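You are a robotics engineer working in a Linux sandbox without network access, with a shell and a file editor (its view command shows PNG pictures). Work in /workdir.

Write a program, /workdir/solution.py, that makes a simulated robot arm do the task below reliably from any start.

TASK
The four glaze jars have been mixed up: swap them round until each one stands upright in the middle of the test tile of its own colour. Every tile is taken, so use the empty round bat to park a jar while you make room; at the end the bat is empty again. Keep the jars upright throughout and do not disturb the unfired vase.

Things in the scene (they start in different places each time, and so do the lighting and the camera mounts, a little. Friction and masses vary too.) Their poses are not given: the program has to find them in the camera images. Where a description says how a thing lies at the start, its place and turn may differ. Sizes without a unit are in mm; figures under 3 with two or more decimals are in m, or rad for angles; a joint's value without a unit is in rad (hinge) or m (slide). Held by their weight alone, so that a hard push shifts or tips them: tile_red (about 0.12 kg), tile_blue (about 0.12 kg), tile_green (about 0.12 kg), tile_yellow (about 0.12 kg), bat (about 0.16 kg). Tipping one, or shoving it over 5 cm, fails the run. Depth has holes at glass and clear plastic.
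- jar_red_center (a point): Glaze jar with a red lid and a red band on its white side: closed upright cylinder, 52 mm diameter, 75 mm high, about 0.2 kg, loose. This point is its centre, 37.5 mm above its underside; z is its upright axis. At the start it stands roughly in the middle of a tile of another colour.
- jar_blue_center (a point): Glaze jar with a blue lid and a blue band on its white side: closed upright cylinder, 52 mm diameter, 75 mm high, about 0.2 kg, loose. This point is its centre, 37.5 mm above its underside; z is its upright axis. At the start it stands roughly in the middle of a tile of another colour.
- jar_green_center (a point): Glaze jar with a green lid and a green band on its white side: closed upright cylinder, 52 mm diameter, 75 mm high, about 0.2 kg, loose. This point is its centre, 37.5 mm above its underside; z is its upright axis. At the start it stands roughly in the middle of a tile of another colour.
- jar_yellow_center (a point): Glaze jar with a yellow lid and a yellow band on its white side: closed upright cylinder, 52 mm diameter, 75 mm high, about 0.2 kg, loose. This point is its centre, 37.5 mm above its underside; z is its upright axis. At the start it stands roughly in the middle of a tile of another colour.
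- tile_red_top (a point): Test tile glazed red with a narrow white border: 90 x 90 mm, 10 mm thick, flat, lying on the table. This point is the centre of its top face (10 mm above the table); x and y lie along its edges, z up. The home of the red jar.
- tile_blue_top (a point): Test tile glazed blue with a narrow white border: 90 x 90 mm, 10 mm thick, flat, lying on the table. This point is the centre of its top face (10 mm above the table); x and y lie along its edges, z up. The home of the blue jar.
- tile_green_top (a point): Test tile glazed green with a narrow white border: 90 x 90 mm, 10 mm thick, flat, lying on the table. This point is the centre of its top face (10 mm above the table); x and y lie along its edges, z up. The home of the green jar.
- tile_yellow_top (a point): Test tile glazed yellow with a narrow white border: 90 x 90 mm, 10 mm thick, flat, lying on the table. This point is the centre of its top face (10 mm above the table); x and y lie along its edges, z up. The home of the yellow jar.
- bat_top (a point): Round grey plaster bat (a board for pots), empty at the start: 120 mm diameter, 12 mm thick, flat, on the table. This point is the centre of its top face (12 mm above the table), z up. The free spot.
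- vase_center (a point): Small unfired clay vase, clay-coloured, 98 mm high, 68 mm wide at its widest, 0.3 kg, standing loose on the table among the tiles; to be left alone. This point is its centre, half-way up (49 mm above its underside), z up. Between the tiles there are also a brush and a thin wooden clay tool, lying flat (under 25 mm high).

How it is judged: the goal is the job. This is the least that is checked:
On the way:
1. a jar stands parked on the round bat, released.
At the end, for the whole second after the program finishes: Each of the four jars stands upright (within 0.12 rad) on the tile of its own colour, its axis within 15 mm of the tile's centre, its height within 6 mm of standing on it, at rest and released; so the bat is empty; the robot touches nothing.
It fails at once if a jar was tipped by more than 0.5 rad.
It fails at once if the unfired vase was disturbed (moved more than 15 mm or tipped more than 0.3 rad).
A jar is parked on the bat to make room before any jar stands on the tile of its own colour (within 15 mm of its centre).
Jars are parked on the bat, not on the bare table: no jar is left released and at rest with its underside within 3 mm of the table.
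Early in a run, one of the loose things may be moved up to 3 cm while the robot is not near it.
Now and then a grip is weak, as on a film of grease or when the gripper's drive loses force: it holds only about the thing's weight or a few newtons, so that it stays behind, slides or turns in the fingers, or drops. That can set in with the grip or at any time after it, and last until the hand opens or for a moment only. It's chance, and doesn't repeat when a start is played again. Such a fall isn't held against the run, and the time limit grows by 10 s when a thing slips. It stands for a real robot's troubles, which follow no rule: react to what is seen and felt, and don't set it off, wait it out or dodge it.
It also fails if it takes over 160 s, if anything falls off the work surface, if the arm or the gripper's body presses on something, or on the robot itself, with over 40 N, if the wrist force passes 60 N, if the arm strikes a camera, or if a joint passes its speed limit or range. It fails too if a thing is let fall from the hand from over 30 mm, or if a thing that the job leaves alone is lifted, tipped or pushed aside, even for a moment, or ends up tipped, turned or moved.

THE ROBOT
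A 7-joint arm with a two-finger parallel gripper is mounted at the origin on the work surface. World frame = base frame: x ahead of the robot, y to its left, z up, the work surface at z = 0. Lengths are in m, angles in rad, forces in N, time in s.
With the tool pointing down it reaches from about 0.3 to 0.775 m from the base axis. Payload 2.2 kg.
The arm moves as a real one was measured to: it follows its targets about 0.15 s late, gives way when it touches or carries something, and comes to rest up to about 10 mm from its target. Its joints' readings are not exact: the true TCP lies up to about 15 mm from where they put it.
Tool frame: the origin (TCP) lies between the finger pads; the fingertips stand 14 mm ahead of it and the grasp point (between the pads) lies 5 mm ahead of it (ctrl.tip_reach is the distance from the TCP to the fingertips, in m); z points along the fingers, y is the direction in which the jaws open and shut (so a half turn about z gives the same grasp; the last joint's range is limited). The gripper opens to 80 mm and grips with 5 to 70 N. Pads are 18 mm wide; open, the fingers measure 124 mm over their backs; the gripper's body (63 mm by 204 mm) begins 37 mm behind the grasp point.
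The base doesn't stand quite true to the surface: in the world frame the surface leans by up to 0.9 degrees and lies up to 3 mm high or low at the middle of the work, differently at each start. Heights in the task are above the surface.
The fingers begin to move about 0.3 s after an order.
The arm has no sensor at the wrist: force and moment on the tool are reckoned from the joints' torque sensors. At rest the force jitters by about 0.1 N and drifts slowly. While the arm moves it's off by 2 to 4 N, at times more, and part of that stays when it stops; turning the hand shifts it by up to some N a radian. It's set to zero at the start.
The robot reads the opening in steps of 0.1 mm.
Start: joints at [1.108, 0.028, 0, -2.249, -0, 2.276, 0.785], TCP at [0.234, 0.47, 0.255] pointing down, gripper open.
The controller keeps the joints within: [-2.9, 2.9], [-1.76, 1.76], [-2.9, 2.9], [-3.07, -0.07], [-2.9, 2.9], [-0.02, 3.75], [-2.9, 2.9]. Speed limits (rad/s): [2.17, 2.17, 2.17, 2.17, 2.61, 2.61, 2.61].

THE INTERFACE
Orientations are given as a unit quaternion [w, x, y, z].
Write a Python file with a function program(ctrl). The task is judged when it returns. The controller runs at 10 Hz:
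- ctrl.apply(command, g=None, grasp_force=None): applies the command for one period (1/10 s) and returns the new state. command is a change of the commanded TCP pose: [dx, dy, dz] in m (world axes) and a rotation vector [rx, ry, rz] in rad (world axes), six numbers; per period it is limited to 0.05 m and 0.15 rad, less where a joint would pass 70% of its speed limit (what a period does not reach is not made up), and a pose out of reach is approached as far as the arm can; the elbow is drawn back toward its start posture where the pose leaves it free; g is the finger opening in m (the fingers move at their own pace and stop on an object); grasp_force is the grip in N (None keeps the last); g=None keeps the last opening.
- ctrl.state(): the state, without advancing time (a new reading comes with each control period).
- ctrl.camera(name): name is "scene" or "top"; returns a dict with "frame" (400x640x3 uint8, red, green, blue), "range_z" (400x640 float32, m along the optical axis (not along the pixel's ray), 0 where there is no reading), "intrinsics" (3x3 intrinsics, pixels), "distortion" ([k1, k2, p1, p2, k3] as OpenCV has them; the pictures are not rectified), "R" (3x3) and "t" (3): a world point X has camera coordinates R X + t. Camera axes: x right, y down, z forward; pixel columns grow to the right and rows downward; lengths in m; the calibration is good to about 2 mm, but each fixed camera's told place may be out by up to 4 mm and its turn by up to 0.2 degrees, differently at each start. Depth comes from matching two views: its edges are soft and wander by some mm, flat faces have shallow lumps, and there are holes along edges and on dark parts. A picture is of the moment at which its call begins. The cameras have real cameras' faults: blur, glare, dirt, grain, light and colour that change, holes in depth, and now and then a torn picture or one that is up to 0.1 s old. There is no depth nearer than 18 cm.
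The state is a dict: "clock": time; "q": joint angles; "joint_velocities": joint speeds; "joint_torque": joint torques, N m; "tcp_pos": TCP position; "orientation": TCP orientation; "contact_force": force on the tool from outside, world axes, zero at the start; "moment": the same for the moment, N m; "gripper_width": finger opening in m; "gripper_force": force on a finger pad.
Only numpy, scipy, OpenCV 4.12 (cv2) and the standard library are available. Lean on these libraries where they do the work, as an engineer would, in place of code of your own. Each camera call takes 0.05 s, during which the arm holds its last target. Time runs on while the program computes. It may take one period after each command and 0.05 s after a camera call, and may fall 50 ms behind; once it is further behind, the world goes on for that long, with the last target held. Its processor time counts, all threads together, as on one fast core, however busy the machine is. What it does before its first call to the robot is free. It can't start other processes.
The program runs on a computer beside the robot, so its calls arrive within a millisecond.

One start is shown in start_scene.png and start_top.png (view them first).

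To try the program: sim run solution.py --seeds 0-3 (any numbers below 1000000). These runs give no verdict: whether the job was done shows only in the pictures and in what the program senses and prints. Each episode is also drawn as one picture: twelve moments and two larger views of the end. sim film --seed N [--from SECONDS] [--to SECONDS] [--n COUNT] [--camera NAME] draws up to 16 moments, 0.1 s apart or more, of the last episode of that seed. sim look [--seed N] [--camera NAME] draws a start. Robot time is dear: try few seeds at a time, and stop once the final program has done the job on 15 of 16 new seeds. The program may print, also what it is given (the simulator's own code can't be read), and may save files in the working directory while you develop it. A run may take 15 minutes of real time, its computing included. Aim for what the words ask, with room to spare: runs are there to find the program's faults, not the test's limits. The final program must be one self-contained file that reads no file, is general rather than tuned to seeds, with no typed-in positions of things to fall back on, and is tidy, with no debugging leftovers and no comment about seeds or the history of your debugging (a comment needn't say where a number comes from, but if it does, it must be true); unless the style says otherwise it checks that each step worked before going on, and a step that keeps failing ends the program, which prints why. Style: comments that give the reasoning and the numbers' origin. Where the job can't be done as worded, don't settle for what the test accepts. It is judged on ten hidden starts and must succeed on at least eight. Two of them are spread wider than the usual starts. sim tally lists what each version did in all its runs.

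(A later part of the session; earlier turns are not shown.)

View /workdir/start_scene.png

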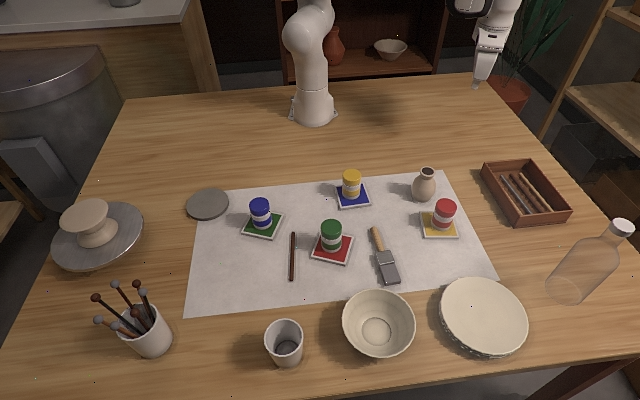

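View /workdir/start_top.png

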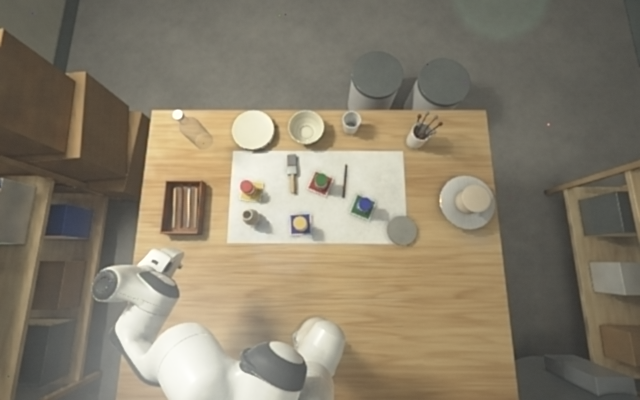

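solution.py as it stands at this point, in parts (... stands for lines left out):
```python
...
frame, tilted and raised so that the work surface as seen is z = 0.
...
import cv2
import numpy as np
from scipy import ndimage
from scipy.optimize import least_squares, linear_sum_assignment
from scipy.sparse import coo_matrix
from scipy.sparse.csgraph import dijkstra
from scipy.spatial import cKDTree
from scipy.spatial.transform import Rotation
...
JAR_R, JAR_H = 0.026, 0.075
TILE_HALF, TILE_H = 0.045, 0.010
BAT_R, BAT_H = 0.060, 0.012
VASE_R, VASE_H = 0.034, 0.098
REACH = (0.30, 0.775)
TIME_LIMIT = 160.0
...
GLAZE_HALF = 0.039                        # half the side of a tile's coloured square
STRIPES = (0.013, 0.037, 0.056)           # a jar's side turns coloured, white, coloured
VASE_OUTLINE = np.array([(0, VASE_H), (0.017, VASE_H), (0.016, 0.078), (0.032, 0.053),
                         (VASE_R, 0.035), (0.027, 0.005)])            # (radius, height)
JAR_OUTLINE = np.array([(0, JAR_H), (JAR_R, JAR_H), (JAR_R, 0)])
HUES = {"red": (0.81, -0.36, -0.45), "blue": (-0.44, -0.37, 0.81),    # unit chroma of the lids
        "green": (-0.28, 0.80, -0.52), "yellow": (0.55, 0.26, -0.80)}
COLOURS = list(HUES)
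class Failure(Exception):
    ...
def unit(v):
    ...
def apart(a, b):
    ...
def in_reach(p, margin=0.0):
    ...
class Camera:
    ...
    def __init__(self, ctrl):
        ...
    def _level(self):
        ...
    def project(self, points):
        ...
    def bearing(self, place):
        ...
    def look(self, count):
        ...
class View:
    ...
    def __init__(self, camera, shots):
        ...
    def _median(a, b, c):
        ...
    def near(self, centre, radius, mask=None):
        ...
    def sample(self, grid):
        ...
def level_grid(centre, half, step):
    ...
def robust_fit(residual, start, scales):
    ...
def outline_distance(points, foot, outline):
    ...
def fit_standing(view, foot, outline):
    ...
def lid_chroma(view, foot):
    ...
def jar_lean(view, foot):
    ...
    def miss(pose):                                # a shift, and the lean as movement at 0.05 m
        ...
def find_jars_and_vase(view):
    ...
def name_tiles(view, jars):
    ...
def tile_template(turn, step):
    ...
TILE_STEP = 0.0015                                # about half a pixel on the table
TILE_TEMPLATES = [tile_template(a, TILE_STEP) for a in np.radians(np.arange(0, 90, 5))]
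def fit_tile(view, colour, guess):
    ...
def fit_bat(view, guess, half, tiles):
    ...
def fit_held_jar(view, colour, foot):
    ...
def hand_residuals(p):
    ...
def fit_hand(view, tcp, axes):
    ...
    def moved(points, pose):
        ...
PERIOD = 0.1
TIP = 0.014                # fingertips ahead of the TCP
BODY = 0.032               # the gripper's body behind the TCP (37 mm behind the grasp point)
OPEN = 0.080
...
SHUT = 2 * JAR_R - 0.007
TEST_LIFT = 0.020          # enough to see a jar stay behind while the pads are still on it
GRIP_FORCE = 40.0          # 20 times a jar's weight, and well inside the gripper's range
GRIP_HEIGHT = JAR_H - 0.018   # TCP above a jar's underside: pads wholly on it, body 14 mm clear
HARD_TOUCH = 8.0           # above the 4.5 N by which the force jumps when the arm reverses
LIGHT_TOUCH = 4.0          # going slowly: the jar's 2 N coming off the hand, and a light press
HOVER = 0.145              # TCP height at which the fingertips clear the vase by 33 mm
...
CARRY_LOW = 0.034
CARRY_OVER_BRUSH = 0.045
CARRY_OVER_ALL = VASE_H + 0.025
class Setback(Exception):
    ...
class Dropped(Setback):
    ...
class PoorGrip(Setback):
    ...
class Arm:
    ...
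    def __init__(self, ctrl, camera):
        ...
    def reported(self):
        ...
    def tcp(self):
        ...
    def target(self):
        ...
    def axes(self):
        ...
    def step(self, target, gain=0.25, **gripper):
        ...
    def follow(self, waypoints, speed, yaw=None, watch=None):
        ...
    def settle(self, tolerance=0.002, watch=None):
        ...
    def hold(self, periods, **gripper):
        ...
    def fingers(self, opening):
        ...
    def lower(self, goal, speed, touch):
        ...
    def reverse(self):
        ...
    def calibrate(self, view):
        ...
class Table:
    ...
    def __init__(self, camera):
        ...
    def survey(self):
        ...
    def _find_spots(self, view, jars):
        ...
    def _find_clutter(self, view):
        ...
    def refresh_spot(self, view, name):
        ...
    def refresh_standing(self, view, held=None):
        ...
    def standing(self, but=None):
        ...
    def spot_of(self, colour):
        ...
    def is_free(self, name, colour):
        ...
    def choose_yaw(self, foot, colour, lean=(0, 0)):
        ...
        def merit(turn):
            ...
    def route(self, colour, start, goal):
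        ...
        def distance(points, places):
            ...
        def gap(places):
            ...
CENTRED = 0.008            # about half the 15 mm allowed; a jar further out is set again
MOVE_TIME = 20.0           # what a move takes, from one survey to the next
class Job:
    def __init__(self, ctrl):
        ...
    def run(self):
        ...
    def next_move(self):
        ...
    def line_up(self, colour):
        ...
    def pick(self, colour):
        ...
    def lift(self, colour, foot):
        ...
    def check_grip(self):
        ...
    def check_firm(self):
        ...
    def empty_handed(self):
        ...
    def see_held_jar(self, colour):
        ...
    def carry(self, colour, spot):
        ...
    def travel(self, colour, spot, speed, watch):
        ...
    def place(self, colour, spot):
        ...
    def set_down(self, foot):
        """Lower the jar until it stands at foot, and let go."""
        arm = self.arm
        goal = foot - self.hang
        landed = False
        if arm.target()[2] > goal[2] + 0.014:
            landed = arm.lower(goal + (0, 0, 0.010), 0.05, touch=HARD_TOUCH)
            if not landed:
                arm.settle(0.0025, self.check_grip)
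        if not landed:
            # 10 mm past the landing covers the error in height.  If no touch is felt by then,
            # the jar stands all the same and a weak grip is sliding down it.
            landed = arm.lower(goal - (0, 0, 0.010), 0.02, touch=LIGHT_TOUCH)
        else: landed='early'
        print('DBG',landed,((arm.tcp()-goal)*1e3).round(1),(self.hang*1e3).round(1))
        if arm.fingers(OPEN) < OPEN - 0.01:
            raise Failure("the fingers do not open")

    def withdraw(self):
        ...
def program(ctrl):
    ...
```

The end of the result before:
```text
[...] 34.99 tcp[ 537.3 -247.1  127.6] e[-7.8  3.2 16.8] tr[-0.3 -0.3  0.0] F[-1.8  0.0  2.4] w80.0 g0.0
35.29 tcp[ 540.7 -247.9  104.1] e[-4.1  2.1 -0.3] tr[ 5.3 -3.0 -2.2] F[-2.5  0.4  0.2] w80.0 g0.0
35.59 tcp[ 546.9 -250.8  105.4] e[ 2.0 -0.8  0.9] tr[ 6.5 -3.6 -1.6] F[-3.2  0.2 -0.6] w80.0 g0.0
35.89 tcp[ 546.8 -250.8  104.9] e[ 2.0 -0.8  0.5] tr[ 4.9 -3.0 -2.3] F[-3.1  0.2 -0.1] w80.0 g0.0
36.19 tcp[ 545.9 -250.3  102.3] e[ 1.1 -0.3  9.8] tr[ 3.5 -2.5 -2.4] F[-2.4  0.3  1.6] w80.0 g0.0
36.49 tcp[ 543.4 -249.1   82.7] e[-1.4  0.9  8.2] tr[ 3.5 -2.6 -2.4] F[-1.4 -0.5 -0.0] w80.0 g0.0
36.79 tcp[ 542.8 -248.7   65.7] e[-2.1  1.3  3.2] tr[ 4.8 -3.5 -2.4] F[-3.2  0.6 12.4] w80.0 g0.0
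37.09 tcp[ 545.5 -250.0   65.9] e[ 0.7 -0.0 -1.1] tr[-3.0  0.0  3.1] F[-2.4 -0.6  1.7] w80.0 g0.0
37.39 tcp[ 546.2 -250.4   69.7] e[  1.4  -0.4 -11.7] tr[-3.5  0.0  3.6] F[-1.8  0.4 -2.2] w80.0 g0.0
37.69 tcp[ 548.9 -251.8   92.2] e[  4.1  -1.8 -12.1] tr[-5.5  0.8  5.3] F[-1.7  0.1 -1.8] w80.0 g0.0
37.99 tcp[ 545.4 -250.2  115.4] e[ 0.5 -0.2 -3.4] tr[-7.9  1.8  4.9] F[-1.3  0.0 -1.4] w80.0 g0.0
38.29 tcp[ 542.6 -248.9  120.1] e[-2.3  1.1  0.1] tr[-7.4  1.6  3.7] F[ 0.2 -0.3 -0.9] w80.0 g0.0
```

```bash
cd /workdir; python3 - <<'E'
s=open('solution.py').read()
i=s.index("        landed = False\n");j=s.index("        if arm.fingers(OPEN) < OPEN - 0.01:\n            raise Failure")
s=s[:i]+'''        landed = False
        if arm.target()[2] > goal[2] + 0.014:
            landed = arm.lower(goal + (0, 0, 0.010), 0.05, touch=HARD_TOUCH)
            if not landed:
                arm.settle(0.0025, self.check_grip)
        if not landed:
            # 10 mm past the landing covers the error in height.  If no touch is felt by then,
            # the jar stands all the same and a weak grip is sliding down it.
            arm.lower(goal - (0, 0, 0.010), 0.02, touch=LIGHT_TOUCH)
'''+s[j:]
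open('solution.py','w').write(s)
E
cat solution.py devtail.py > dev.py; cat dev.py inj.py > devi.py; sim run devi.py --seeds 1; sed -n '/^# -* the arm/,$p' solution.py
```

```text
seed 1: ran (119.6 s, 3.6 s of it while the program computed)
  peaks (forces smoothed over 0.04 s; joint_speed as a share of its limit): {'wrist_N': 5.87, 'joint_speed': 0.5}
  printed:
      0.8 s: blue jar to the bat
     18.0 s: green jar to the green tile
             slowing down: the pads have lost force
             setback: the jar has left the fingers
     32.2 s: green jar to the green tile
             gripping again: the pads have lost force
             gripping again: the jar slid in the fingers
     60.6 s: red jar to the red tile
     78.2 s: yellow jar to the yellow tile
             slowing down: the pads have lost force
    101.0 s: blue jar to the blue tile
    Done. Jars seen off their tiles' centres by: red 1 mm, blue 1 mm, green 1 mm, yellow 0 mm
    log data/r0988030.pkl
seed 1 drawn, picture: /workdir/pics/film_30_1.png
1 run
# --------------------------------------------------------------------- the arm

PERIOD = 0.1
TIP = 0.014                # fingertips ahead of the TCP
BODY = 0.032               # the gripper's body behind the TCP (37 mm behind the grasp point)
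OPEN = 0.080
# The fingers are told to close only 7 mm past the jar.  If it slips out they then stay
# apart, instead of snapping shut on its rim and levering it over.
SHUT = 2 * JAR_R - 0.007
TEST_LIFT = 0.020          # enough to see a jar stay behind while the pads are still on it
GRIP_FORCE = 40.0          # 20 times a jar's weight, and well inside the gripper's range
GRIP_HEIGHT = JAR_H - 0.018   # TCP above a jar's underside: pads wholly on it, body 14 mm clear
HARD_TOUCH = 8.0           # above the 4.5 N by which the force jumps when the arm reverses
LIGHT_TOUCH = 4.0          # going slowly: the jar's 2 N coming off the hand, and a light press
HOVER = 0.145              # TCP height at which the fingertips clear the vase by 33 mm
# Heights of a carried jar's underside.  The fingers reach 32 mm down the jar, so from the
# lowest a sliding jar is guided almost to the table; in free falls from 50 mm it toppled.
# The arm may run 15 mm low: that still clears the bat, and the gripper's body the vase.
CARRY_LOW = 0.034
CARRY_OVER_BRUSH = 0.045
CARRY_OVER_ALL = VASE_H + 0.025


class Setback(Exception):
    """A move went wrong in a way that a fresh look and another try can mend."""


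class Dropped(Setback):
    """The jar has left the fingers."""


class PoorGrip(Setback):
    """The jar is still between the fingers, but not safely held."""


class Arm:
    """Moves the TCP in the table frame, tool pointing down; yaw is the heading of tool x."""

    def __init__(self, ctrl, camera):
        self.ctrl, self.camera = ctrl, camera
        self.state = ctrl.state()
        self.error = np.zeros(3)       # true TCP less the reported one, as last seen
        self.trim = np.zeros(3)        # added to the target to beat joint friction and sag
        self.down_trim = self.trim     # the trim that the last descent needed
        self.sent = self.reported()    # the commanded position, which the controller doesn't tell
        self.targets = [self.sent] * 3
        self.sent_axes = self.axes()
        self.yaw = np.arctan2(self.sent_axes[1, 0], self.sent_axes[0, 0])

    def reported(self):
        return (np.array(self.state["tcp_pos"]) - self.camera.rise) @ self.camera.tilt

    def tcp(self):
        return self.reported() + self.error

    def target(self):
        return self.targets[-1] + self.error

    def axes(self):
        w, x, y, z = self.state["orientation"]
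        return self.camera.tilt.T @ Rotation.from_quat([x, y, z, w]).as_matrix()

    def step(self, target, gain=0.25, **gripper):
        """One control period towards a target."""
        self.targets = self.targets[1:] + [target - self.error]
        axes = Rotation.from_euler("xz", [np.pi, self.yaw]).as_matrix()
        turn = Rotation.from_matrix(axes @ self.sent_axes.T).as_rotvec()
        wanted = self.targets[-1] + self.trim
        command = np.r_[self.camera.tilt @ (wanted - self.sent), self.camera.tilt @ turn]
        self.sent, self.sent_axes = wanted, axes
        self.state = self.ctrl.apply(command, **gripper)
        # The arm runs one and a half periods late, so it is compared with that older target.
        lag = (self.targets[0] + self.targets[1]) / 2 - self.reported()
        self.trim = self.trim + gain * lag
        # Setting a jar down takes about 6 N; this stops well short of the 40 N allowed.
        if np.linalg.norm(self.state["contact_force"]) > 28:
            raise Failure("the hand is pressing on something")

    def follow(self, waypoints, speed, yaw=None, watch=None):
        """Follow a path at up to a speed, easing in and out; watch() is called each period."""
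        path = np.vstack([self.target(), waypoints])
        marks = np.r_[0, np.cumsum(np.linalg.norm(np.diff(path, axis=0), axis=1) + 1e-9)]
        yaw0, yaw1 = self.yaw, self.yaw if yaw is None else yaw
        # 0.9 rad/s keeps the turn well under the controller's 0.15 rad a period.
        cruise = max(marks[-1] / speed, abs(yaw1 - yaw0) / 0.9)
        ramp = min(0.6, 0.3 + cruise / 2)
        duration = max(cruise, ramp) + ramp
        t = np.arange(0.5, np.ceil(duration / PERIOD)) * PERIOD
        pace = np.sin(np.pi / 2 * np.clip(np.minimum(t, t[-1] + PERIOD / 2 - t) / ramp, 0, 1)) ** 2
        for done in np.cumsum(pace) / pace.sum():
            self.yaw = yaw0 + done * (yaw1 - yaw0)
            self.step(np.array([np.interp(done * marks[-1], marks, axis) for axis in path.T]))
            if watch:
                watch()

    def settle(self, tolerance=0.002, watch=None):
        """Wait, a second at most, for the arm to rest on its target.  Returns the miss."""
        for _ in range(10):
            before = self.reported()
            self.step(self.target())
            if watch:
                watch()
            miss = np.linalg.norm(self.tcp() - self.target())
            if miss < tolerance and np.linalg.norm(self.reported() - before) < 0.001:
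                break
        return miss

    def hold(self, periods, **gripper):
        for _ in range(periods):
            self.step(self.target(), gain=0, **gripper)

    def fingers(self, opening):
        """Order the fingers and wait out their 0.3 s delay and their travel."""
        self.hold(5, g=opening, grasp_force=GRIP_FORCE)
        for _ in range(15):
            before = self.state["gripper_width"]
            self.hold(1)
            if abs(self.state["gripper_width"] - before) < 0.0003:
                break
        return self.state["gripper_width"]

    def lower(self, goal, speed, touch):
        """Go down to a goal nearly below; stop, and return True, if the upward force rises
        by touch.  The force is compared with its recent past, as it drifts in motion."""
        forces = [self.state["contact_force"][2]]
        # The goal is held for three more periods, for the arm to catch up.
        for z in np.r_[np.arange(self.target()[2], goal[2], -speed * PERIOD)[1:], [goal[2]] * 3]:
            # No trim in height: it would wind up against whatever is touched.
            self.step(np.r_[goal[:2], z], gain=np.array([0.25, 0.25, 0]))
            self.down_trim = self.trim
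            forces.append(self.state["contact_force"][2])
            if forces[-1] - np.median(forces[-8:-1]) > touch:
                self.step(np.r_[goal[:2], self.tcp()[2]], gain=0)
                return True
        return False

    def reverse(self):
        """Get ready to rise after a descent.  Friction changes sides in the shoulder and elbow,
        which would swing the hand outwards; in the arm's records the trim that follows a
        descent ends up 11 mm further in and 9 mm higher.  Most of that is given at once."""
        self.trim = self.down_trim + np.r_[-0.009 * unit(self.sent[:2]), 0.006]

    def calibrate(self, view):
        """Find the hand in a view taken at rest and correct the TCP by it."""
        self.state = self.ctrl.state()
        seen = fit_hand(view, self.tcp(), self.axes())
        # 15 mm from the joint readings, and as much again allowed for the camera.
        if seen is None or np.linalg.norm(seen - self.reported()) > 0.03:
            return False
        self.error = seen - self.reported()
        return True


# ------------------------------------------------------------- the table's state

class Table:
    """Where everything is, as last seen."""

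    def __init__(self, camera):
        self.camera = camera
        self.jars, self.leans, self.vase, self.spots = {}, {}, None, {}
        self.tall = self.low = np.empty((0, 3))
        self.survey()

    def survey(self):
        """With the arm out of the way, find everything afresh."""
        for _ in range(4):
            view = self.camera.look(5)
            jars, vase = find_jars_and_vase(view)
            if not jars:
                trouble = "the four jars are not all seen standing; one may have fallen over"
            elif vase is None and self.vase is None:
                trouble = "the vase is not seen"
            elif not self.spots and not self._find_spots(view, jars):
                trouble = "the tiles and the bat are not all seen"
            else:
                self.jars, self.vase = jars, self.vase if vase is None else vase
                self.leans = {colour: jar_lean(view, foot) for colour, foot in jars.items()}
                for name in self.spots:
                    self.refresh_spot(view, name)
                self._find_clutter(view)
                return
        raise Failure(trouble)

    def _find_spots(self, view, jars):
        fits = {tile: fit_tile(view, tile, jars[jar]) for tile, jar in name_tiles(view, jars).items()}
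        fits["bat"] = fit_bat(view, np.zeros(3), REACH[1], [centre for centre, _ in fits.values()])
        if min(strength for _, strength in fits.values()) > 0.3:
            self.spots = {name: centre for name, (centre, _) in fits.items()}
        return bool(self.spots)

    def _find_clutter(self, view):
        """Depth points of all else: tall things, and low ones such as the brush."""
        height = cv2.medianBlur(np.ascontiguousarray(view.points[..., 2]), 3)
        raised = ndimage.binary_opening(view.firm & (height > 0.005) & (height < 0.16), np.ones((2, 2)))
        p = view.points[raised].astype(float)
        p = p[in_reach(p, 0.12)]
        for centre, radius, _ in self.standing():
            p = p[apart(p, centre) > radius + 0.018]
        # Stray points smeared off an outline lie alone; a real surface has many within 10 mm.
        p = p[cKDTree(p).query_ball_point(p, 0.01, return_length=True) >= 5]
        self.tall = p[p[:, 2] > 0.03]
        self.low = p[p[:, 2] <= 0.03]
        for centre in self.spots.values():         # tiles and the bat reach 64 mm at most
            self.low = self.low[apart(self.low, centre) > 0.068]

    def refresh_spot(self, view, name):
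        """Follow a tile or the bat, which may have been nudged; keep the old place if hidden."""
        if name == "bat":
            centre, strength = fit_bat(view, self.spots[name], 0.04, [self.spots[c] for c in COLOURS])
        else:
            centre, strength = fit_tile(view, name, self.spots[name])
        # With a jar on or over it the bat matches to 0.3-0.5, a tile to 0.6 or more.
        if strength > (0.3 if name == "bat" else 0.5):
            self.spots[name] = centre

    def refresh_standing(self, view, held=None):
        """Follow the jars and the vase likewise.  Returns the colours of the jars seen."""
        seen = []
        for colour in COLOURS:
            if colour != held:
                foot, fit = fit_standing(view, self.jars[colour], JAR_OUTLINE)
                if fit > 0.55 and abs(foot[2] - self.jars[colour][2]) < 0.008:
                    self.jars[colour] = foot
                    seen.append(colour)
        foot, fit = fit_standing(view, self.vase, VASE_OUTLINE)
        if fit > 0.6 and abs(foot[2]) < 0.007:
            self.vase = foot
        return seen

    def standing(self, but=None):
        """(foot, radius, height of top) of the vase and the jars."""
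        return [(self.vase, VASE_R, VASE_H)] + [
            (foot, JAR_R, foot[2] + JAR_H) for colour, foot in self.jars.items() if colour != but]

    def spot_of(self, colour):
        """The tile or bat that a jar stands on, or None."""
        name = min(self.spots, key=lambda n: apart(self.spots[n], self.jars[colour]))
        return name if apart(self.spots[name], self.jars[colour]) < 0.048 else None

    def is_free(self, name, colour):
        """Whether a jar can be set there with 25 mm to spare from the others."""
        return all(apart(foot, self.spots[name]) > 2 * JAR_R + 0.025
                   for other, foot in self.jars.items() if other != colour)

    def choose_yaw(self, foot, colour, lean=(0, 0)):
        """The hand's yaw for gripping or releasing a jar standing at foot.  Broadside to the
        camera shows the jar best; it turns from that only to keep clear of things, or to
        close the jaws across the lean of a jar that is not standing flat."""
        ring = np.linspace(0, 2 * np.pi, 24, endpoint=False)
        ring = np.c_[np.cos(ring), np.sin(ring), np.zeros(24)]
        points = [self.tall] + [np.r_[centre[:2], top] + radius * ring
                                for centre, radius, top in self.standing(colour)[1:]]
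        points += [self.vase + (0, 0, z) + radius * ring for radius, z in VASE_OUTLINE]
        p = np.vstack(points) - (foot + (0, 0, GRIP_HEIGHT))
        p = p[apart(p, (0, 0)) < 0.2]

        def merit(turn):
            yaw = self.camera.bearing(foot) + turn
            across, jaws = np.array([np.cos(yaw), np.sin(yaw)]), np.array([-np.sin(yaw), np.cos(yaw)])
            x, y = np.abs(p[:, :2] @ across), np.abs(p[:, :2] @ jaws)
            # The open fingers and the body, as boxes that go on upwards.
            gaps = [np.linalg.norm(np.maximum(np.c_[x - half_x, y - half_y, bottom - p[:, 2]], 0), axis=1)
                    for half_x, half_y, bottom in ((0.011, 0.062, -TIP), (0.032, 0.102, BODY))]
            # A gap counts up to 35 mm; a radian's turn is worth 12 mm of it, as is a lean
            # of 0.12 along the jaws.
            return min(0.035, np.min(gaps, initial=1)) - 0.012 * turn ** 2 - 0.1 * abs(jaws @ lean)

        return self.camera.bearing(foot) + max(np.linspace(-1.1, 1.1, 23), key=merit)

    def route(self, colour, start, goal):
        """A way for a carried jar round the other things, so that if it slips it falls a short
        way onto bare table.  Returns the path and the lowest safe height along it."""
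        step = 0.01
        grid = np.dstack(np.meshgrid(np.arange(0.2, 0.8, step), np.arange(-0.6, 0.6, step), indexing="ij"))
        cells, index = grid.reshape(-1, 2), np.arange(grid[..., 0].size).reshape(grid.shape[:2])

        def distance(points, places):
            return cKDTree(points[:, :2]).query(places, distance_upper_bound=0.1)[0]

        def gap(places):
            """Room beside the jar and the fingers on it (42 mm from its axis at lid height)."""
            return np.min([distance(self.tall, places)] + [
                apart(places, centre) - radius for centre, radius, _ in self.standing(colour)], axis=0) - 0.042

        # Cost per metre: steep near tall things, high over the brush and the clay tool,
        # and a little over other tiles and the bat, whose edges could tip a falling jar.
        cost = 1 + 60 * np.clip(1 - gap(cells) / 0.05, 0, None) ** 3
        cost += 5 * np.clip((0.055 - distance(self.low, cells)) / 0.02, 0, 1)
        for centre in self.spots.values():
            if min(apart(centre, start), apart(centre, goal)) > 0.05:
                cost += 2 * (apart(cells, centre) < 0.085)
        cost += 100 * ~in_reach(cells, -0.03)
        pairs = [(index[:-1], index[1:]), (index[:, :-1], index[:, 1:]),
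                 (index[:-1, :-1], index[1:, 1:]), (index[:-1, 1:], index[1:, :-1])]
        a, b = (np.concatenate([pair[k].ravel() for pair in pairs]) for k in (0, 1))
        graph = coo_matrix((apart(cells[a], cells[b]) * (cost[a] + cost[b]), (a, b)), (len(cells),) * 2)
        _, towards_goal = dijkstra(graph, directed=False, indices=apart(cells, goal).argmin(),
                                   return_predecessors=True)
        chain = [apart(cells, start).argmin()]
        while towards_goal[chain[-1]] >= 0:
            chain.append(towards_goal[chain[-1]])
        path = np.vstack([start[:2], cells[chain[1:-1]], goal[:2]])
        path[1:-1] = ndimage.gaussian_filter1d(path, 2, axis=0, mode="nearest")[1:-1]
        # 15 mm covers the arm's straying from its path and the error in the things' places.
        if gap(path).min() < 0.015:
            return path, CARRY_OVER_ALL
        if distance(self.low[self.low[:, 2] > BAT_H], path).min() < JAR_R + 0.015:
            return path, CARRY_OVER_BRUSH
        return path, CARRY_LOW


# --------------------------------------------------------------------- the job

CENTRED = 0.008            # about half the 15 mm allowed; a jar further out is set again
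MOVE_TIME = 20.0           # what a move takes, from one survey to the next


class Job:
    def __init__(self, ctrl):
        self.ctrl = ctrl
        self.camera = Camera(ctrl)
        self.arm = Arm(ctrl, self.camera)
        self.table = Table(self.camera)
        self.hang = np.zeros(3)                    # the held jar's underside, from the TCP
        self.view = None                           # the last look at the held jar
        self.recentred = dict.fromkeys(COLOURS, 0)

    def run(self):
        deadline, setbacks = TIME_LIMIT, 0
        while move := self.next_move():
            colour, spot = move
            clock = self.ctrl.state()["clock"]
            if clock + MOVE_TIME > deadline:
                raise Failure(f"no time is left to move the {colour} jar")
            if setbacks > 2:
                raise Failure("three moves in a row went wrong")
            print(f"{clock:5.1f} s: {colour} jar to the {spot}{'' if spot == 'bat' else ' tile'}")
            try:
                self.pick(colour)
                self.carry(colour, spot)
                self.place(colour, spot)
                setbacks = 0
            except Setback as setback:
                print(f"         setback: {setback}")
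                setbacks += 1
                if isinstance(setback, Dropped):
                    deadline += 10                 # the task allows this for a slip
            self.withdraw()
            self.table.survey()
        misses = (f"{c} {1000 * apart(self.table.jars[c], self.table.spots[c]):.0f} mm" for c in COLOURS)
        print("Done. Jars seen off their tiles' centres by:", ", ".join(misses))

    def next_move(self):
        """(jar, spot) to do next, or None when all are home.  A cycle of jars is opened by
        parking one on the bat; the rest then follow one another into the freed tile."""
        table, hand = self.table, self.arm.tcp()
        away = [c for c in COLOURS if table.spot_of(c) != c]
        # A jar that has fallen onto bare table comes first, then the nearest.
        away.sort(key=lambda c: (table.spot_of(c) is not None, apart(table.jars[c], hand)))
        for colour in away:
            if table.is_free(colour, colour):
                return colour, colour
            if table.spot_of(colour) is None:
                for spot in ["bat"] + COLOURS:
                    if table.is_free(spot, colour):
                        return colour, spot
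        if away:
            # The parked jar travels to the bat and back from it, so take the one nearest to it.
            colour = min(away, key=lambda c: apart(table.jars[c], table.spots["bat"])
                         + apart(table.spots[c], table.spots["bat"]))
            if table.spot_of(colour) == "bat" or not table.is_free("bat", colour):
                raise Failure("there is no free spot to move a jar to")
            return colour, "bat"
        for colour in COLOURS:
            if apart(table.jars[colour], table.spots[colour]) > CENTRED:
                self.recentred[colour] += 1
                if self.recentred[colour] > 2:
                    raise Failure(f"the {colour} jar will not stay in the middle of its tile")
                return colour, colour
        return None

    def line_up(self, colour):
        """Hover over a jar until the hand has been seen there and nothing has been moved."""
        arm, table = self.arm, self.table
        for _ in range(4):
            foot, lean = table.jars[colour], table.leans[colour]
            yaw = table.choose_yaw(foot, colour, lean)
            arm.follow(np.r_[foot[:2], HOVER], 0.32, yaw)
            arm.settle(0.005)
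            view = self.camera.look(4)
            if colour not in table.refresh_standing(view):
                raise Setback(f"the {colour} jar is not where it was")
            if (arm.calibrate(view) and apart(foot, table.jars[colour]) < 0.008
                    and abs(table.choose_yaw(table.jars[colour], colour, lean) - yaw) < 0.25):
                return
        raise Setback("the hand could not be lined up over the jar")

    def pick(self, colour):
        """Grip a jar and lift it off its spot."""
        arm, table = self.arm, self.table
        self.line_up(colour)
        foot = table.jars[colour]
        # The open fingers clear the jar by 14 mm a side, so the aim is settled just above it.
        arm.follow(foot + (0, 0, JAR_H + TIP + 0.010), 0.12)
        if arm.settle() > 0.004 and arm.settle() > 0.004:
            raise Setback("the arm does not reach its place over the jar")
        for _ in range(3):
            if arm.lower(foot + (0, 0, GRIP_HEIGHT), 0.06, touch=HARD_TOUCH):
                raise Setback("the fingers met something on the way down")
            arm.settle(0.0025)
            # A dropped jar that leans on a tile's edge can measure 10 mm more.  It is carried
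            # as it is, and rights itself when set down.
            if arm.fingers(SHUT) > 2 * JAR_R + 0.016 or self.empty_handed():
                raise Setback(f"the fingers did not close on the {colour} jar")
            try:
                return self.lift(colour, foot)
            except PoorGrip as poor:
                # Here, over the spot it came from, the jar can safely be gripped anew.
                print(f"         gripping again: {poor}")
                self.set_down(foot)
        raise Setback(f"no firm grip could be had on the {colour} jar")

    def lift(self, colour, foot):
        """Raise a gripped jar a little and see that it came along."""
        arm, watch = self.arm, self.check_firm
        self.hang = foot - arm.tcp()
        gripped = self.hang[2]
        watch()
        arm.reverse()
        arm.follow(arm.target() + (0, 0, TEST_LIFT), 0.05, watch=watch)
        arm.settle(0.005, watch)
        self.see_held_jar(colour)
        # The stripes give the jar's height to about 3 mm.
        if gripped - self.hang[2] > 0.008:
            raise PoorGrip("the jar slid in the fingers")

    def check_grip(self):
        if self.empty_handed():
            raise Dropped("the jar has left the fingers")

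    def check_firm(self):
        self.check_grip()
        # A sound grip reads within 1 N of the order; weak ones read 15 N or less.
        if self.arm.state["gripper_force"] < 0.6 * GRIP_FORCE:
            raise PoorGrip("the pads have lost force")

    def empty_handed(self):
        return self.arm.state["gripper_width"] < SHUT + 0.003

    def see_held_jar(self, colour):
        """Look at the hand, the jar in it and the standing things.  What is hidden keeps its
        last place: the descents are guarded by force, and the next survey checks the result."""
        arm = self.arm
        self.view = self.camera.look(4)
        arm.calibrate(self.view)
        for slide in (0, 0.025):                   # if not where it was, it may have slid down
            foot = fit_held_jar(self.view, colour, arm.tcp() + self.hang - (0, 0, slide))
            if foot is not None:
                self.hang = foot - arm.tcp()
                break
        self.table.refresh_standing(self.view, held=colour)

    def carry(self, colour, spot):
        """Take the jar to above a spot.  If the grip weakens on the way the arm stops at once,
        so that a sliding jar is not dragged over, looks at it, and goes on slowly."""
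        try:
            self.travel(colour, spot, 0.16, self.check_firm)
        except PoorGrip as poor:
            print(f"         slowing down: {poor}")
            self.arm.settle(0.005, self.check_grip)
            self.see_held_jar(colour)
            self.travel(colour, spot, 0.07, self.check_grip)

    def travel(self, colour, spot, speed, watch):
        arm, table = self.arm, self.table
        table.refresh_spot(self.view, spot)
        start, goal = arm.target() + self.hang, table.spots[spot]
        path, height = table.route(colour, start, goal)
        if height > start[2] + 0.008:
            # Straight up first: a jar that stays behind is then left standing.
            arm.follow(np.r_[start[:2], height] - self.hang, 0.08, watch=watch)
            arm.settle(0.005, watch)
        arm.follow(np.c_[path, np.full(len(path), height)] - self.hang, speed,
                   table.choose_yaw(goal, colour), watch)
        if height == CARRY_OVER_ALL:
            arm.settle(0.004, watch)
            self.see_held_jar(colour)
            arm.follow(np.r_[goal[:2], CARRY_OVER_BRUSH] - self.hang, 0.08, watch=watch)

    def place(self, colour, spot):
        """Bring the jar over the spot's centre, as both are seen in one view, and set it down."""
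        arm, table = self.arm, self.table
        for _ in range(3):
            arm.settle(0.005, self.check_grip)
            self.see_held_jar(colour)
            table.refresh_spot(self.view, spot)
            goal = table.spots[spot]
            # A short correction is made on the way down; after a long one, look again.
            if apart(arm.tcp() + self.hang, goal) < 0.012:
                break
            arm.follow(np.r_[goal[:2] - self.hang[:2], arm.target()[2]], 0.08,
                       table.choose_yaw(goal, colour), self.check_grip)
        self.set_down(goal)

    def set_down(self, foot):
        """Lower the jar until it stands at foot, and let go."""
        arm = self.arm
        goal = foot - self.hang
        landed = False
        if arm.target()[2] > goal[2] + 0.014:
            landed = arm.lower(goal + (0, 0, 0.010), 0.05, touch=HARD_TOUCH)
            if not landed:
                arm.settle(0.0025, self.check_grip)
        if not landed:
            # 10 mm past the landing covers the error in height.  If no touch is felt by then,
            # the jar stands all the same and a weak grip is sliding down it.
            arm.lower(goal - (0, 0, 0.010), 0.02, touch=LIGHT_TOUCH)
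        if arm.fingers(OPEN) < OPEN - 0.01:
            raise Failure("the fingers do not open")

    def withdraw(self):
        """Let go, rise, and draw back to where the arm hides nothing from the camera."""
        arm = self.arm
        # Empty fingers may rest on a dropped jar's lid, and would drag it over if opened there.
        if not self.empty_handed() and arm.state["gripper_width"] < OPEN - 0.01:
            arm.fingers(OPEN)
        if arm.state["gripper_width"] > OPEN - 0.01 and arm.target()[2] < HOVER - 0.05:
            arm.reverse()
        x, y, z = arm.target()
        # Gently while the fingers are round the jar.
        arm.follow(np.array([x, y, max(z + 0.01, HOVER - 0.025)]), 0.08)
        arm.hold(1, g=OPEN)
        # The camera looks down at some 45 degrees, so from here the hand covers only
        # what is within 0.27 m of the base in x.
        arm.follow([(x, y, max(z + 0.01, HOVER)), (0.40, y, 0.23)], 0.3)


def program(ctrl):
    try:
        Job(ctrl).run()
    except Failure as failure:
        print(f"Stopped: {failure}.")
```

```bash
cd /workdir; python3 - <<'E'
s=open('solution.py').read()
def rep(a,b):
    global s
    assert s.count(a)==1,(s.count(a),a)
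    s=s.replace(a,b)
rep('''        return self.camera.bearing(foot) + max(np.linspace(-1.1, 1.1, 23), key=merit)
''','''        # With the tool radial the last joint is at pi/4; it is kept 0.3 inside its 2.9 limit.
        turns = np.linspace(-1.1, 1.1, 23)
        last_joint = np.pi / 4 + np.arctan2(foot[1], foot[0]) - self.camera.bearing(foot) - turns
        return self.camera.bearing(foot) + max(turns[np.abs(last_joint) < 2.6], key=merit)
''')
rep('''            # A short correction is made on the way down; after a long one, look again.
            if apart(arm.tcp() + self.hang, goal) < 0.012:
                break
            arm.follow(np.r_[goal[:2] - self.hang[:2], arm.target()[2]], 0.08,
                       table.choose_yaw(goal, colour), self.check_grip)
''','''            yaw = table.choose_yaw(goal, colour)
            # A short correction is made on the way down; after a long one, look again.
            if apart(arm.tcp() + self.hang, goal) < 0.012 and abs(yaw - arm.yaw) < 0.25:
                break
            arm.follow(np.r_[goal[:2] - self.hang[:2], arm.target()[2]], 0.08, yaw, self.check_grip)
''')
rep('''            if clock + MOVE_TIME > deadline:
''','''            # A jar already on its own tile is only picked up if the move can be finished.
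            if clock + MOVE_TIME * (self.table.spot_of(colour) == colour) > deadline:
''')
rep("is guided almost to the table; in free falls from 50 mm it toppled.","is guided almost to the table; a free fall of 50 mm bounces it over.")
rep("CARRY_OVER_BRUSH = 0.045\nCARRY_OVER_ALL = VASE_H + 0.025\n","CARRY_OVER_BRUSH = 0.045          # 20 mm over the most that the brush can be\nCARRY_OVER_ALL = VASE_H + 0.025   # only where no way round is wide enough\n")
rep("# A sound grip reads within 1 N of the order; weak ones read 15 N or less.","# Measured: a sound grip reads 30 to 40 N, a weak one 15 N or less.")
rep('''        """A way for a carried jar round the other things, so that if it slips it falls a short
        way onto bare table.  Returns the path and the lowest safe height along it."""''','''        """A way for a carried jar round the other things, so that it can be kept low and a
        slip ends on bare table.  Returns the path and the lowest safe height along it."""''')
rep("# The fingers are told to close only 7 mm past the jar.  If it slips out they then stay\n# apart, instead of snapping shut on its rim and levering it over.","# The fingers are told to close only 7 mm past the jar, which still gives the full grip.  If\n# it slips out they stay apart, and cannot snap shut on its rim and lever it over.")
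open('solution.py','w').write(s)
E
python3 -c "
from scipy.spatial import cKDTree;import numpy as np
e=np.empty((0,3));print(cKDTree(e[:,:2]).query(np.zeros((2,2)),distance_upper_bound=.1)[0],cKDTree(e).query_ball_point(e,.01,return_length=True))"
sim run solution.py --seeds 100-103 | grep -v " s: "
```

```text
[inf inf] []
seed 100: ran (114.63 s, 2.78 s of it while the program computed)
  peaks (forces smoothed over 0.04 s; joint_speed as a share of its limit): {'wrist_N': 6.25, 'joint_speed': 0.58}
  printed:
    Done. Jars seen off their tiles' centres by: red 2 mm, blue 1 mm, green 0 mm, yellow 1 mm
seed 101: ran (88.47 s, 2.37 s of it while the program computed)
  peaks (forces smoothed over 0.04 s; joint_speed as a share of its limit): {'wrist_N': 6.77, 'joint_speed': 0.53}
  printed:
    Done. Jars seen off their tiles' centres by: red 2 mm, blue 1 mm, green 2 mm, yellow 1 mm
seed 102: ran (93.24 s, 2.14 s of it while the program computed)
  peaks (forces smoothed over 0.04 s; joint_speed as a share of its limit): {'wrist_N': 7.83, 'joint_speed': 0.47}
  printed:
    Done. Jars seen off their tiles' centres by: red 1 mm, blue 2 mm, green 1 mm, yellow 2 mm
seed 103: ran (99.78 s, 2.58 s of it while the program computed)
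  peaks (forces smoothed over 0.04 s; joint_speed as a share of its limit): {'wrist_N': 5.13, 'joint_speed': 0.54}
  printed:
             gripping again: the pads have lost force
    Done. Jars seen off their tiles' centres by: red 1 mm, blue 1 mm, green 1 mm, yellow 1 mm
seed 100 drawn, picture: /workdir/pics/film_34_100.png
seed 101 drawn, picture: /workdir/pics/film_34_101.png
seed 102 drawn, picture: /workdir/pics/film_34_102.png
seed 103 drawn, picture: /workdir/pics/film_34_103.png
4 run
```

```bash
cd /workdir; md5sum solution.py; sim tally | tail -3; sim run solution.py --seeds 104-109 | grep -v " s: "
```

View /workdir/pics/film_34_103.png

```text
a95a5d969d9d43fb9a357224ed468314  solution.py
version 13, devi.py: 1 runs, on seeds 1; peak wrist force 9 N, highest fall 13 mm, largest shift of a thing to be left alone 0 mm
version 14, devi.py: 1 runs, on seeds 1; peak wrist force 6 N, highest fall 17 mm, largest shift of a thing to be left alone 0 mm
version 15, solution.py as it stands: 4 runs, on seeds 100-103; peak wrist force 8 N, highest fall 0 mm, largest shift of a thing to be left alone 0 mm
seed 104: ran (107.27 s, 3.02 s of it while the program computed)
  peaks (forces smoothed over 0.04 s; joint_speed as a share of its limit): {'wrist_N': 7.41, 'joint_speed': 0.5}
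  printed:
    Done. Jars seen off their tiles' centres by: red 2 mm, blue 1 mm, green 1 mm, yellow 0 mm
seed 105: ran (113.52 s, 2.67 s of it while the program computed)
  peaks (forces smoothed over 0.04 s; joint_speed as a share of its limit): {'wrist_N': 8.19, 'joint_speed': 0.53}
  printed:
    Done. Jars seen off their tiles' centres by: red 1 mm, blue 0 mm, green 1 mm, yellow 1 mm
seed 106: ran (120.17 s, 2.72 s of it while the program computed)
  peaks (forces smoothed over 0.04 s; joint_speed as a share of its limit): {'wrist_N': 6.33, 'joint_speed': 0.51}
  printed:
             gripping again: the pads have lost force
    Done. Jars seen off their tiles' centres by: red 1 mm, blue 3 mm, green 2 mm, yellow 2 mm
seed 107: ran (94.27 s, 2.08 s of it while the program computed)
  peaks (forces smoothed over 0.04 s; joint_speed as a share of its limit): {'wrist_N': 5.75, 'joint_speed': 0.54}
  printed:
    Done. Jars seen off their tiles' centres by: red 3 mm, blue 2 mm, green 0 mm, yellow 2 mm
seed 108: ran (125.06 s, 3.01 s of it while the program computed)
  peaks (forces smoothed over 0.04 s; joint_speed as a share of its limit): {'wrist_N': 5.73, 'joint_speed': 0.55}
  printed:
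    Done. Jars seen off their tiles' centres by: red 3 mm, blue 2 mm, green 2 mm, yellow 3 mm
seed 109: ran (110.01 s, 2.66 s of it while the program computed)
  peaks (forces smoothed over 0.04 s; joint_speed as a share of its limit): {'wrist_N': 5.79, 'joint_speed': 0.5}
  printed:
             gripping again: the pads have lost force
    Done. Jars seen off their tiles' centres by: red 3 mm, blue 1 mm, green 1 mm, yellow 1 mm
seed 104 drawn, picture: /workdir/pics/film_40_104.png
seed 105 drawn, picture: /workdir/pics/film_40_105.png
seed 106 drawn, picture: /workdir/pics/film_40_106.png
seed 107 drawn, picture: /workdir/pics/film_40_107.png
seed 108 drawn, picture: /workdir/pics/film_40_108.png
seed 109 drawn, picture: /workdir/pics/film_40_109.png
6 run
```

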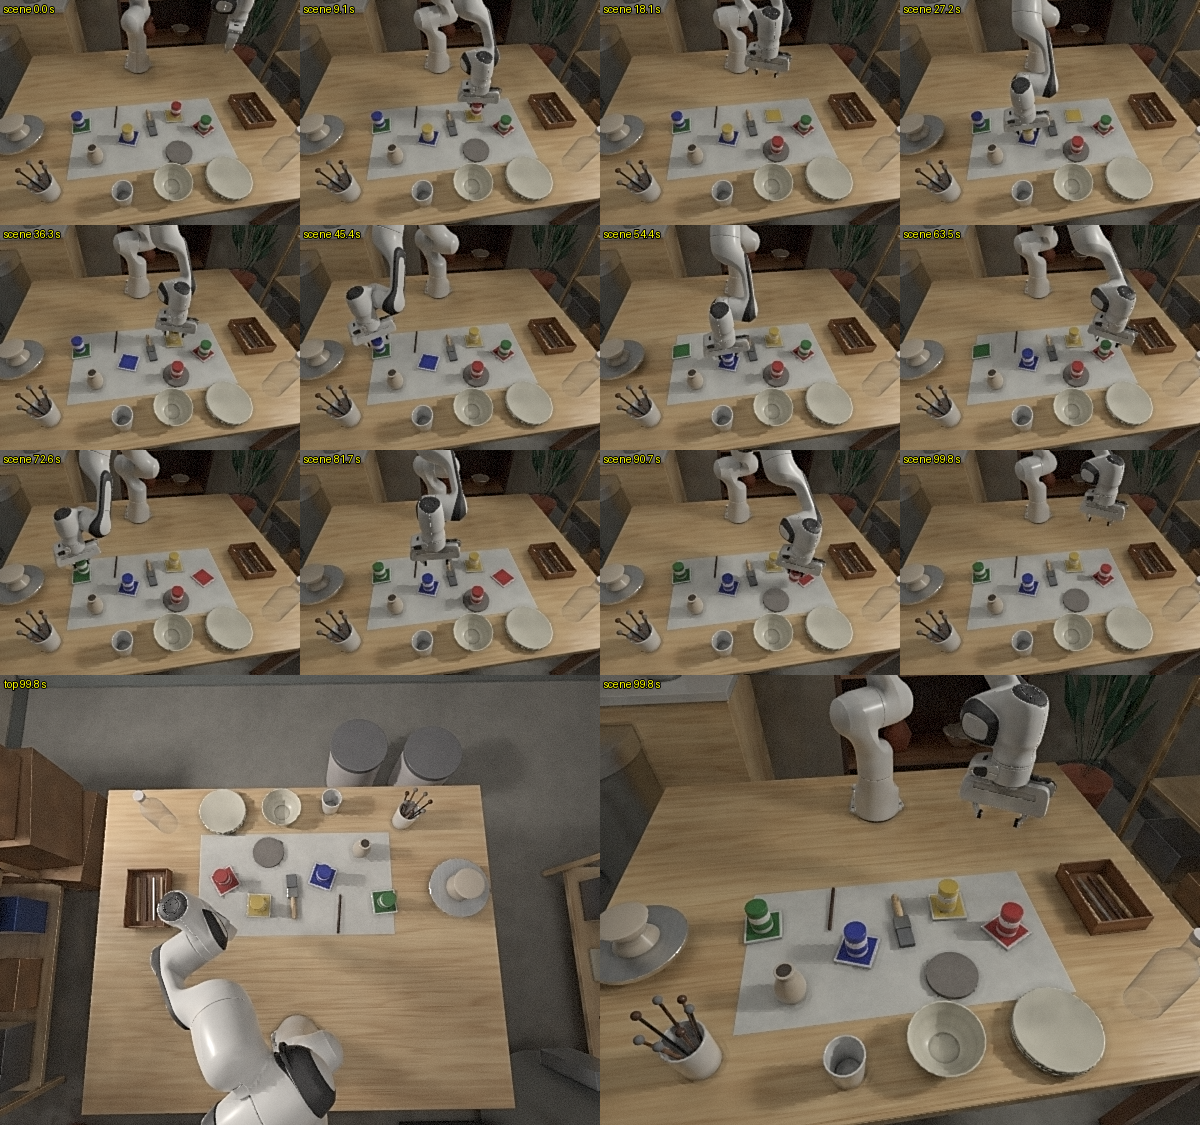

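```bash
cd /workdir; sim run solution.py --seeds 110-115 | grep -v " s: "; sim tally | tail -1; python3 - <<'E'
import cv2,glob,numpy as np
ims=[]
for s in range(100,116):
    im=cv2.imread(glob.glob(f'pics/film_*_{s}.png')[0])[830:1070,690:1150].copy();cv2.putText(im,str(s),(5,20),0,.7,(255,255,255),2);ims.append(im)
cv2.imwrite('m.png',np.vstack([np.hstack(ims[i:i+4]) for i in range(0,16,4)]))
E
grep -n -i "dbg\|seed\|open(\|pickle" solution.py; md5sum solution.py
```

View /workdir/m.png

```text
seed 110: ran (119.19 s, 2.84 s of it while the program computed)
  peaks (forces smoothed over 0.04 s; joint_speed as a share of its limit): {'wrist_N': 5.24, 'joint_speed': 0.52}
  printed:
    Done. Jars seen off their tiles' centres by: red 0 mm, blue 2 mm, green 1 mm, yellow 1 mm
seed 111: ran (98.6 s, 2.4 s of it while the program computed)
  peaks (forces smoothed over 0.04 s; joint_speed as a share of its limit): {'wrist_N': 4.76, 'joint_speed': 0.55}
  printed:
    Done. Jars seen off their tiles' centres by: red 1 mm, blue 1 mm, green 2 mm, yellow 2 mm
seed 112: ran (119.62 s, 2.98 s of it while the program computed)
  peaks (forces smoothed over 0.04 s; joint_speed as a share of its limit): {'wrist_N': 6.14, 'joint_speed': 0.57}
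  printed:
    Done. Jars seen off their tiles' centres by: red 1 mm, blue 2 mm, green 0 mm, yellow 1 mm
seed 113: ran (115.62 s, 2.57 s of it while the program computed)
  peaks (forces smoothed over 0.04 s; joint_speed as a share of its limit): {'wrist_N': 5.67, 'joint_speed': 0.52}
  printed:
             gripping again: the pads have lost force
             gripping again: the pads have lost force
    Done. Jars seen off their tiles' centres by: red 1 mm, blue 0 mm, green 2 mm, yellow 1 mm
seed 114: ran (95.68 s, 2.38 s of it while the program computed)
  peaks (forces smoothed over 0.04 s; joint_speed as a share of its limit): {'wrist_N': 6.68, 'joint_speed': 0.51}
  printed:
    Done. Jars seen off their tiles' centres by: red 2 mm, blue 1 mm, green 1 mm, yellow 2 mm
seed 115: ran (112.83 s, 3.08 s of it while the program computed)
  peaks (forces smoothed over 0.04 s; joint_speed as a share of its limit): {'wrist_N': 5.92, 'joint_speed': 0.52}
  printed:
    Done. Jars seen off their tiles' centres by: red 2 mm, blue 2 mm, green 1 mm, yellow 4 mm
seed 110 drawn, picture: /workdir/pics/film_46_110.png
seed 111 drawn, picture: /workdir/pics/film_46_111.png
seed 112 drawn, picture: /workdir/pics/film_46_112.png
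seed 113 drawn, picture: /workdir/pics/film_46_113.png
seed 114 drawn, picture: /workdir/pics/film_46_114.png
seed 115 drawn, picture: /workdir/pics/film_46_115.png
6 run
version 15, solution.py as it stands: 16 runs, on seeds 100-115; peak wrist force 8 N, highest fall 9 mm, largest shift of a thing to be left alone 0 mm
a95a5d969d9d43fb9a357224ed468314  solution.py
```

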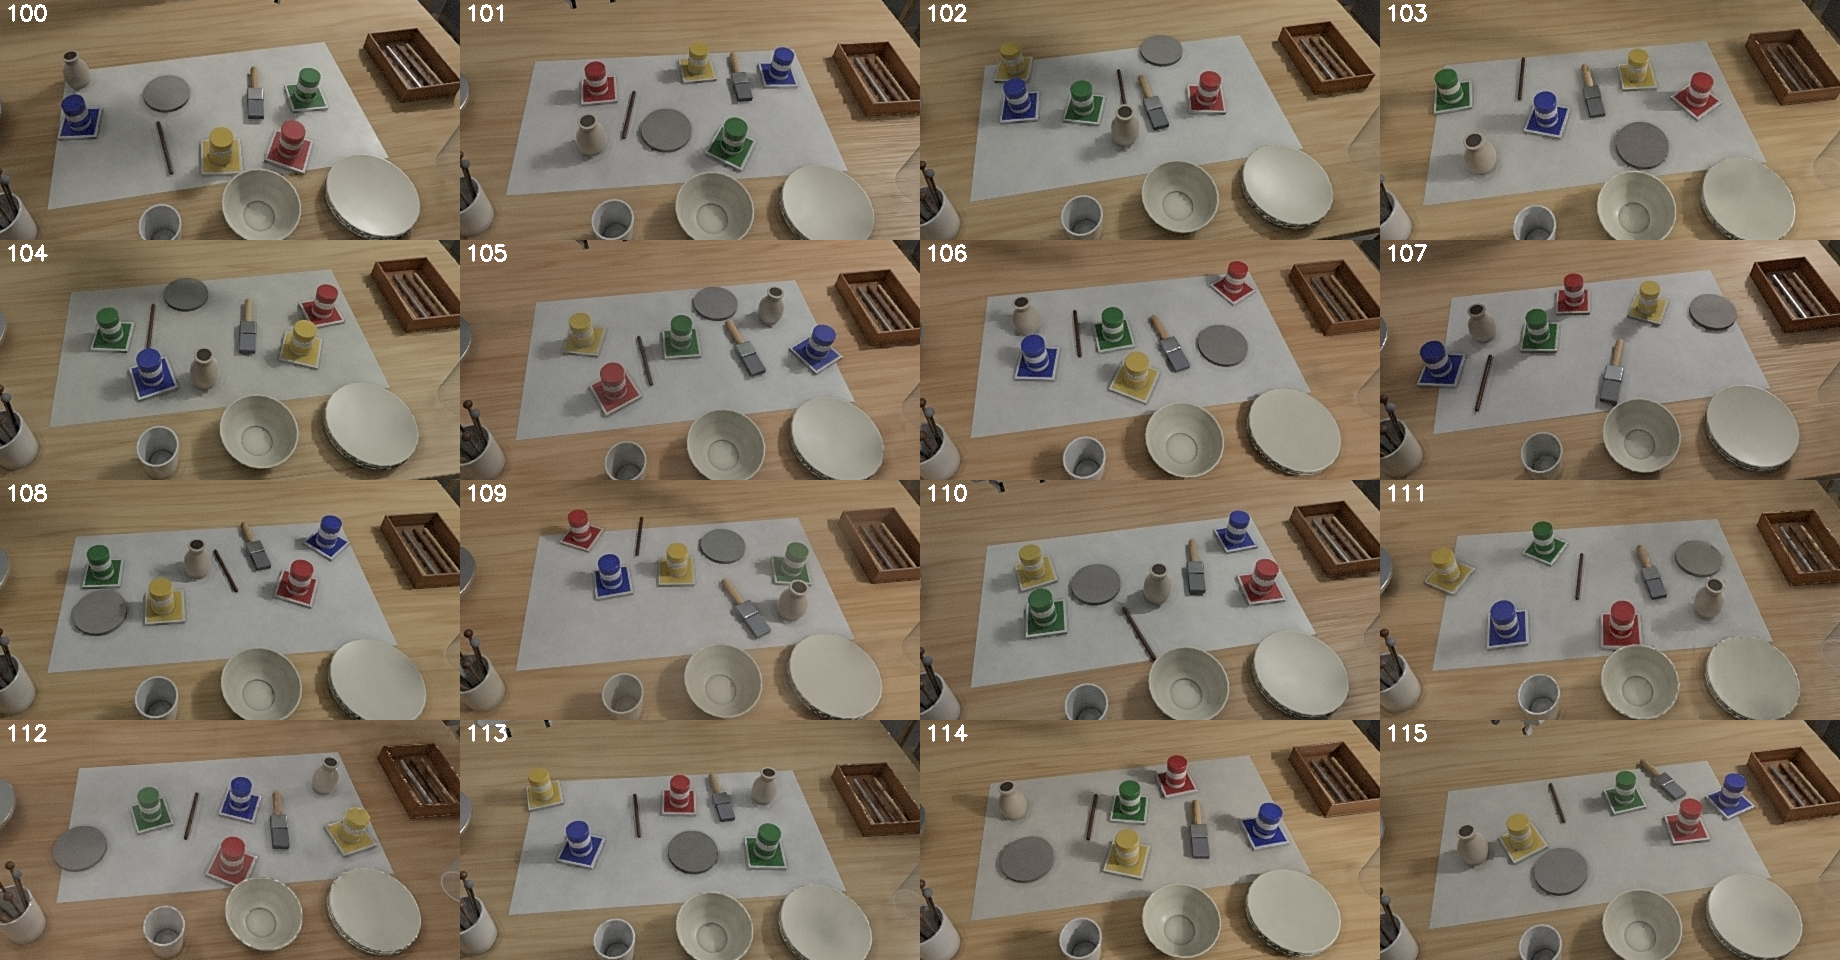

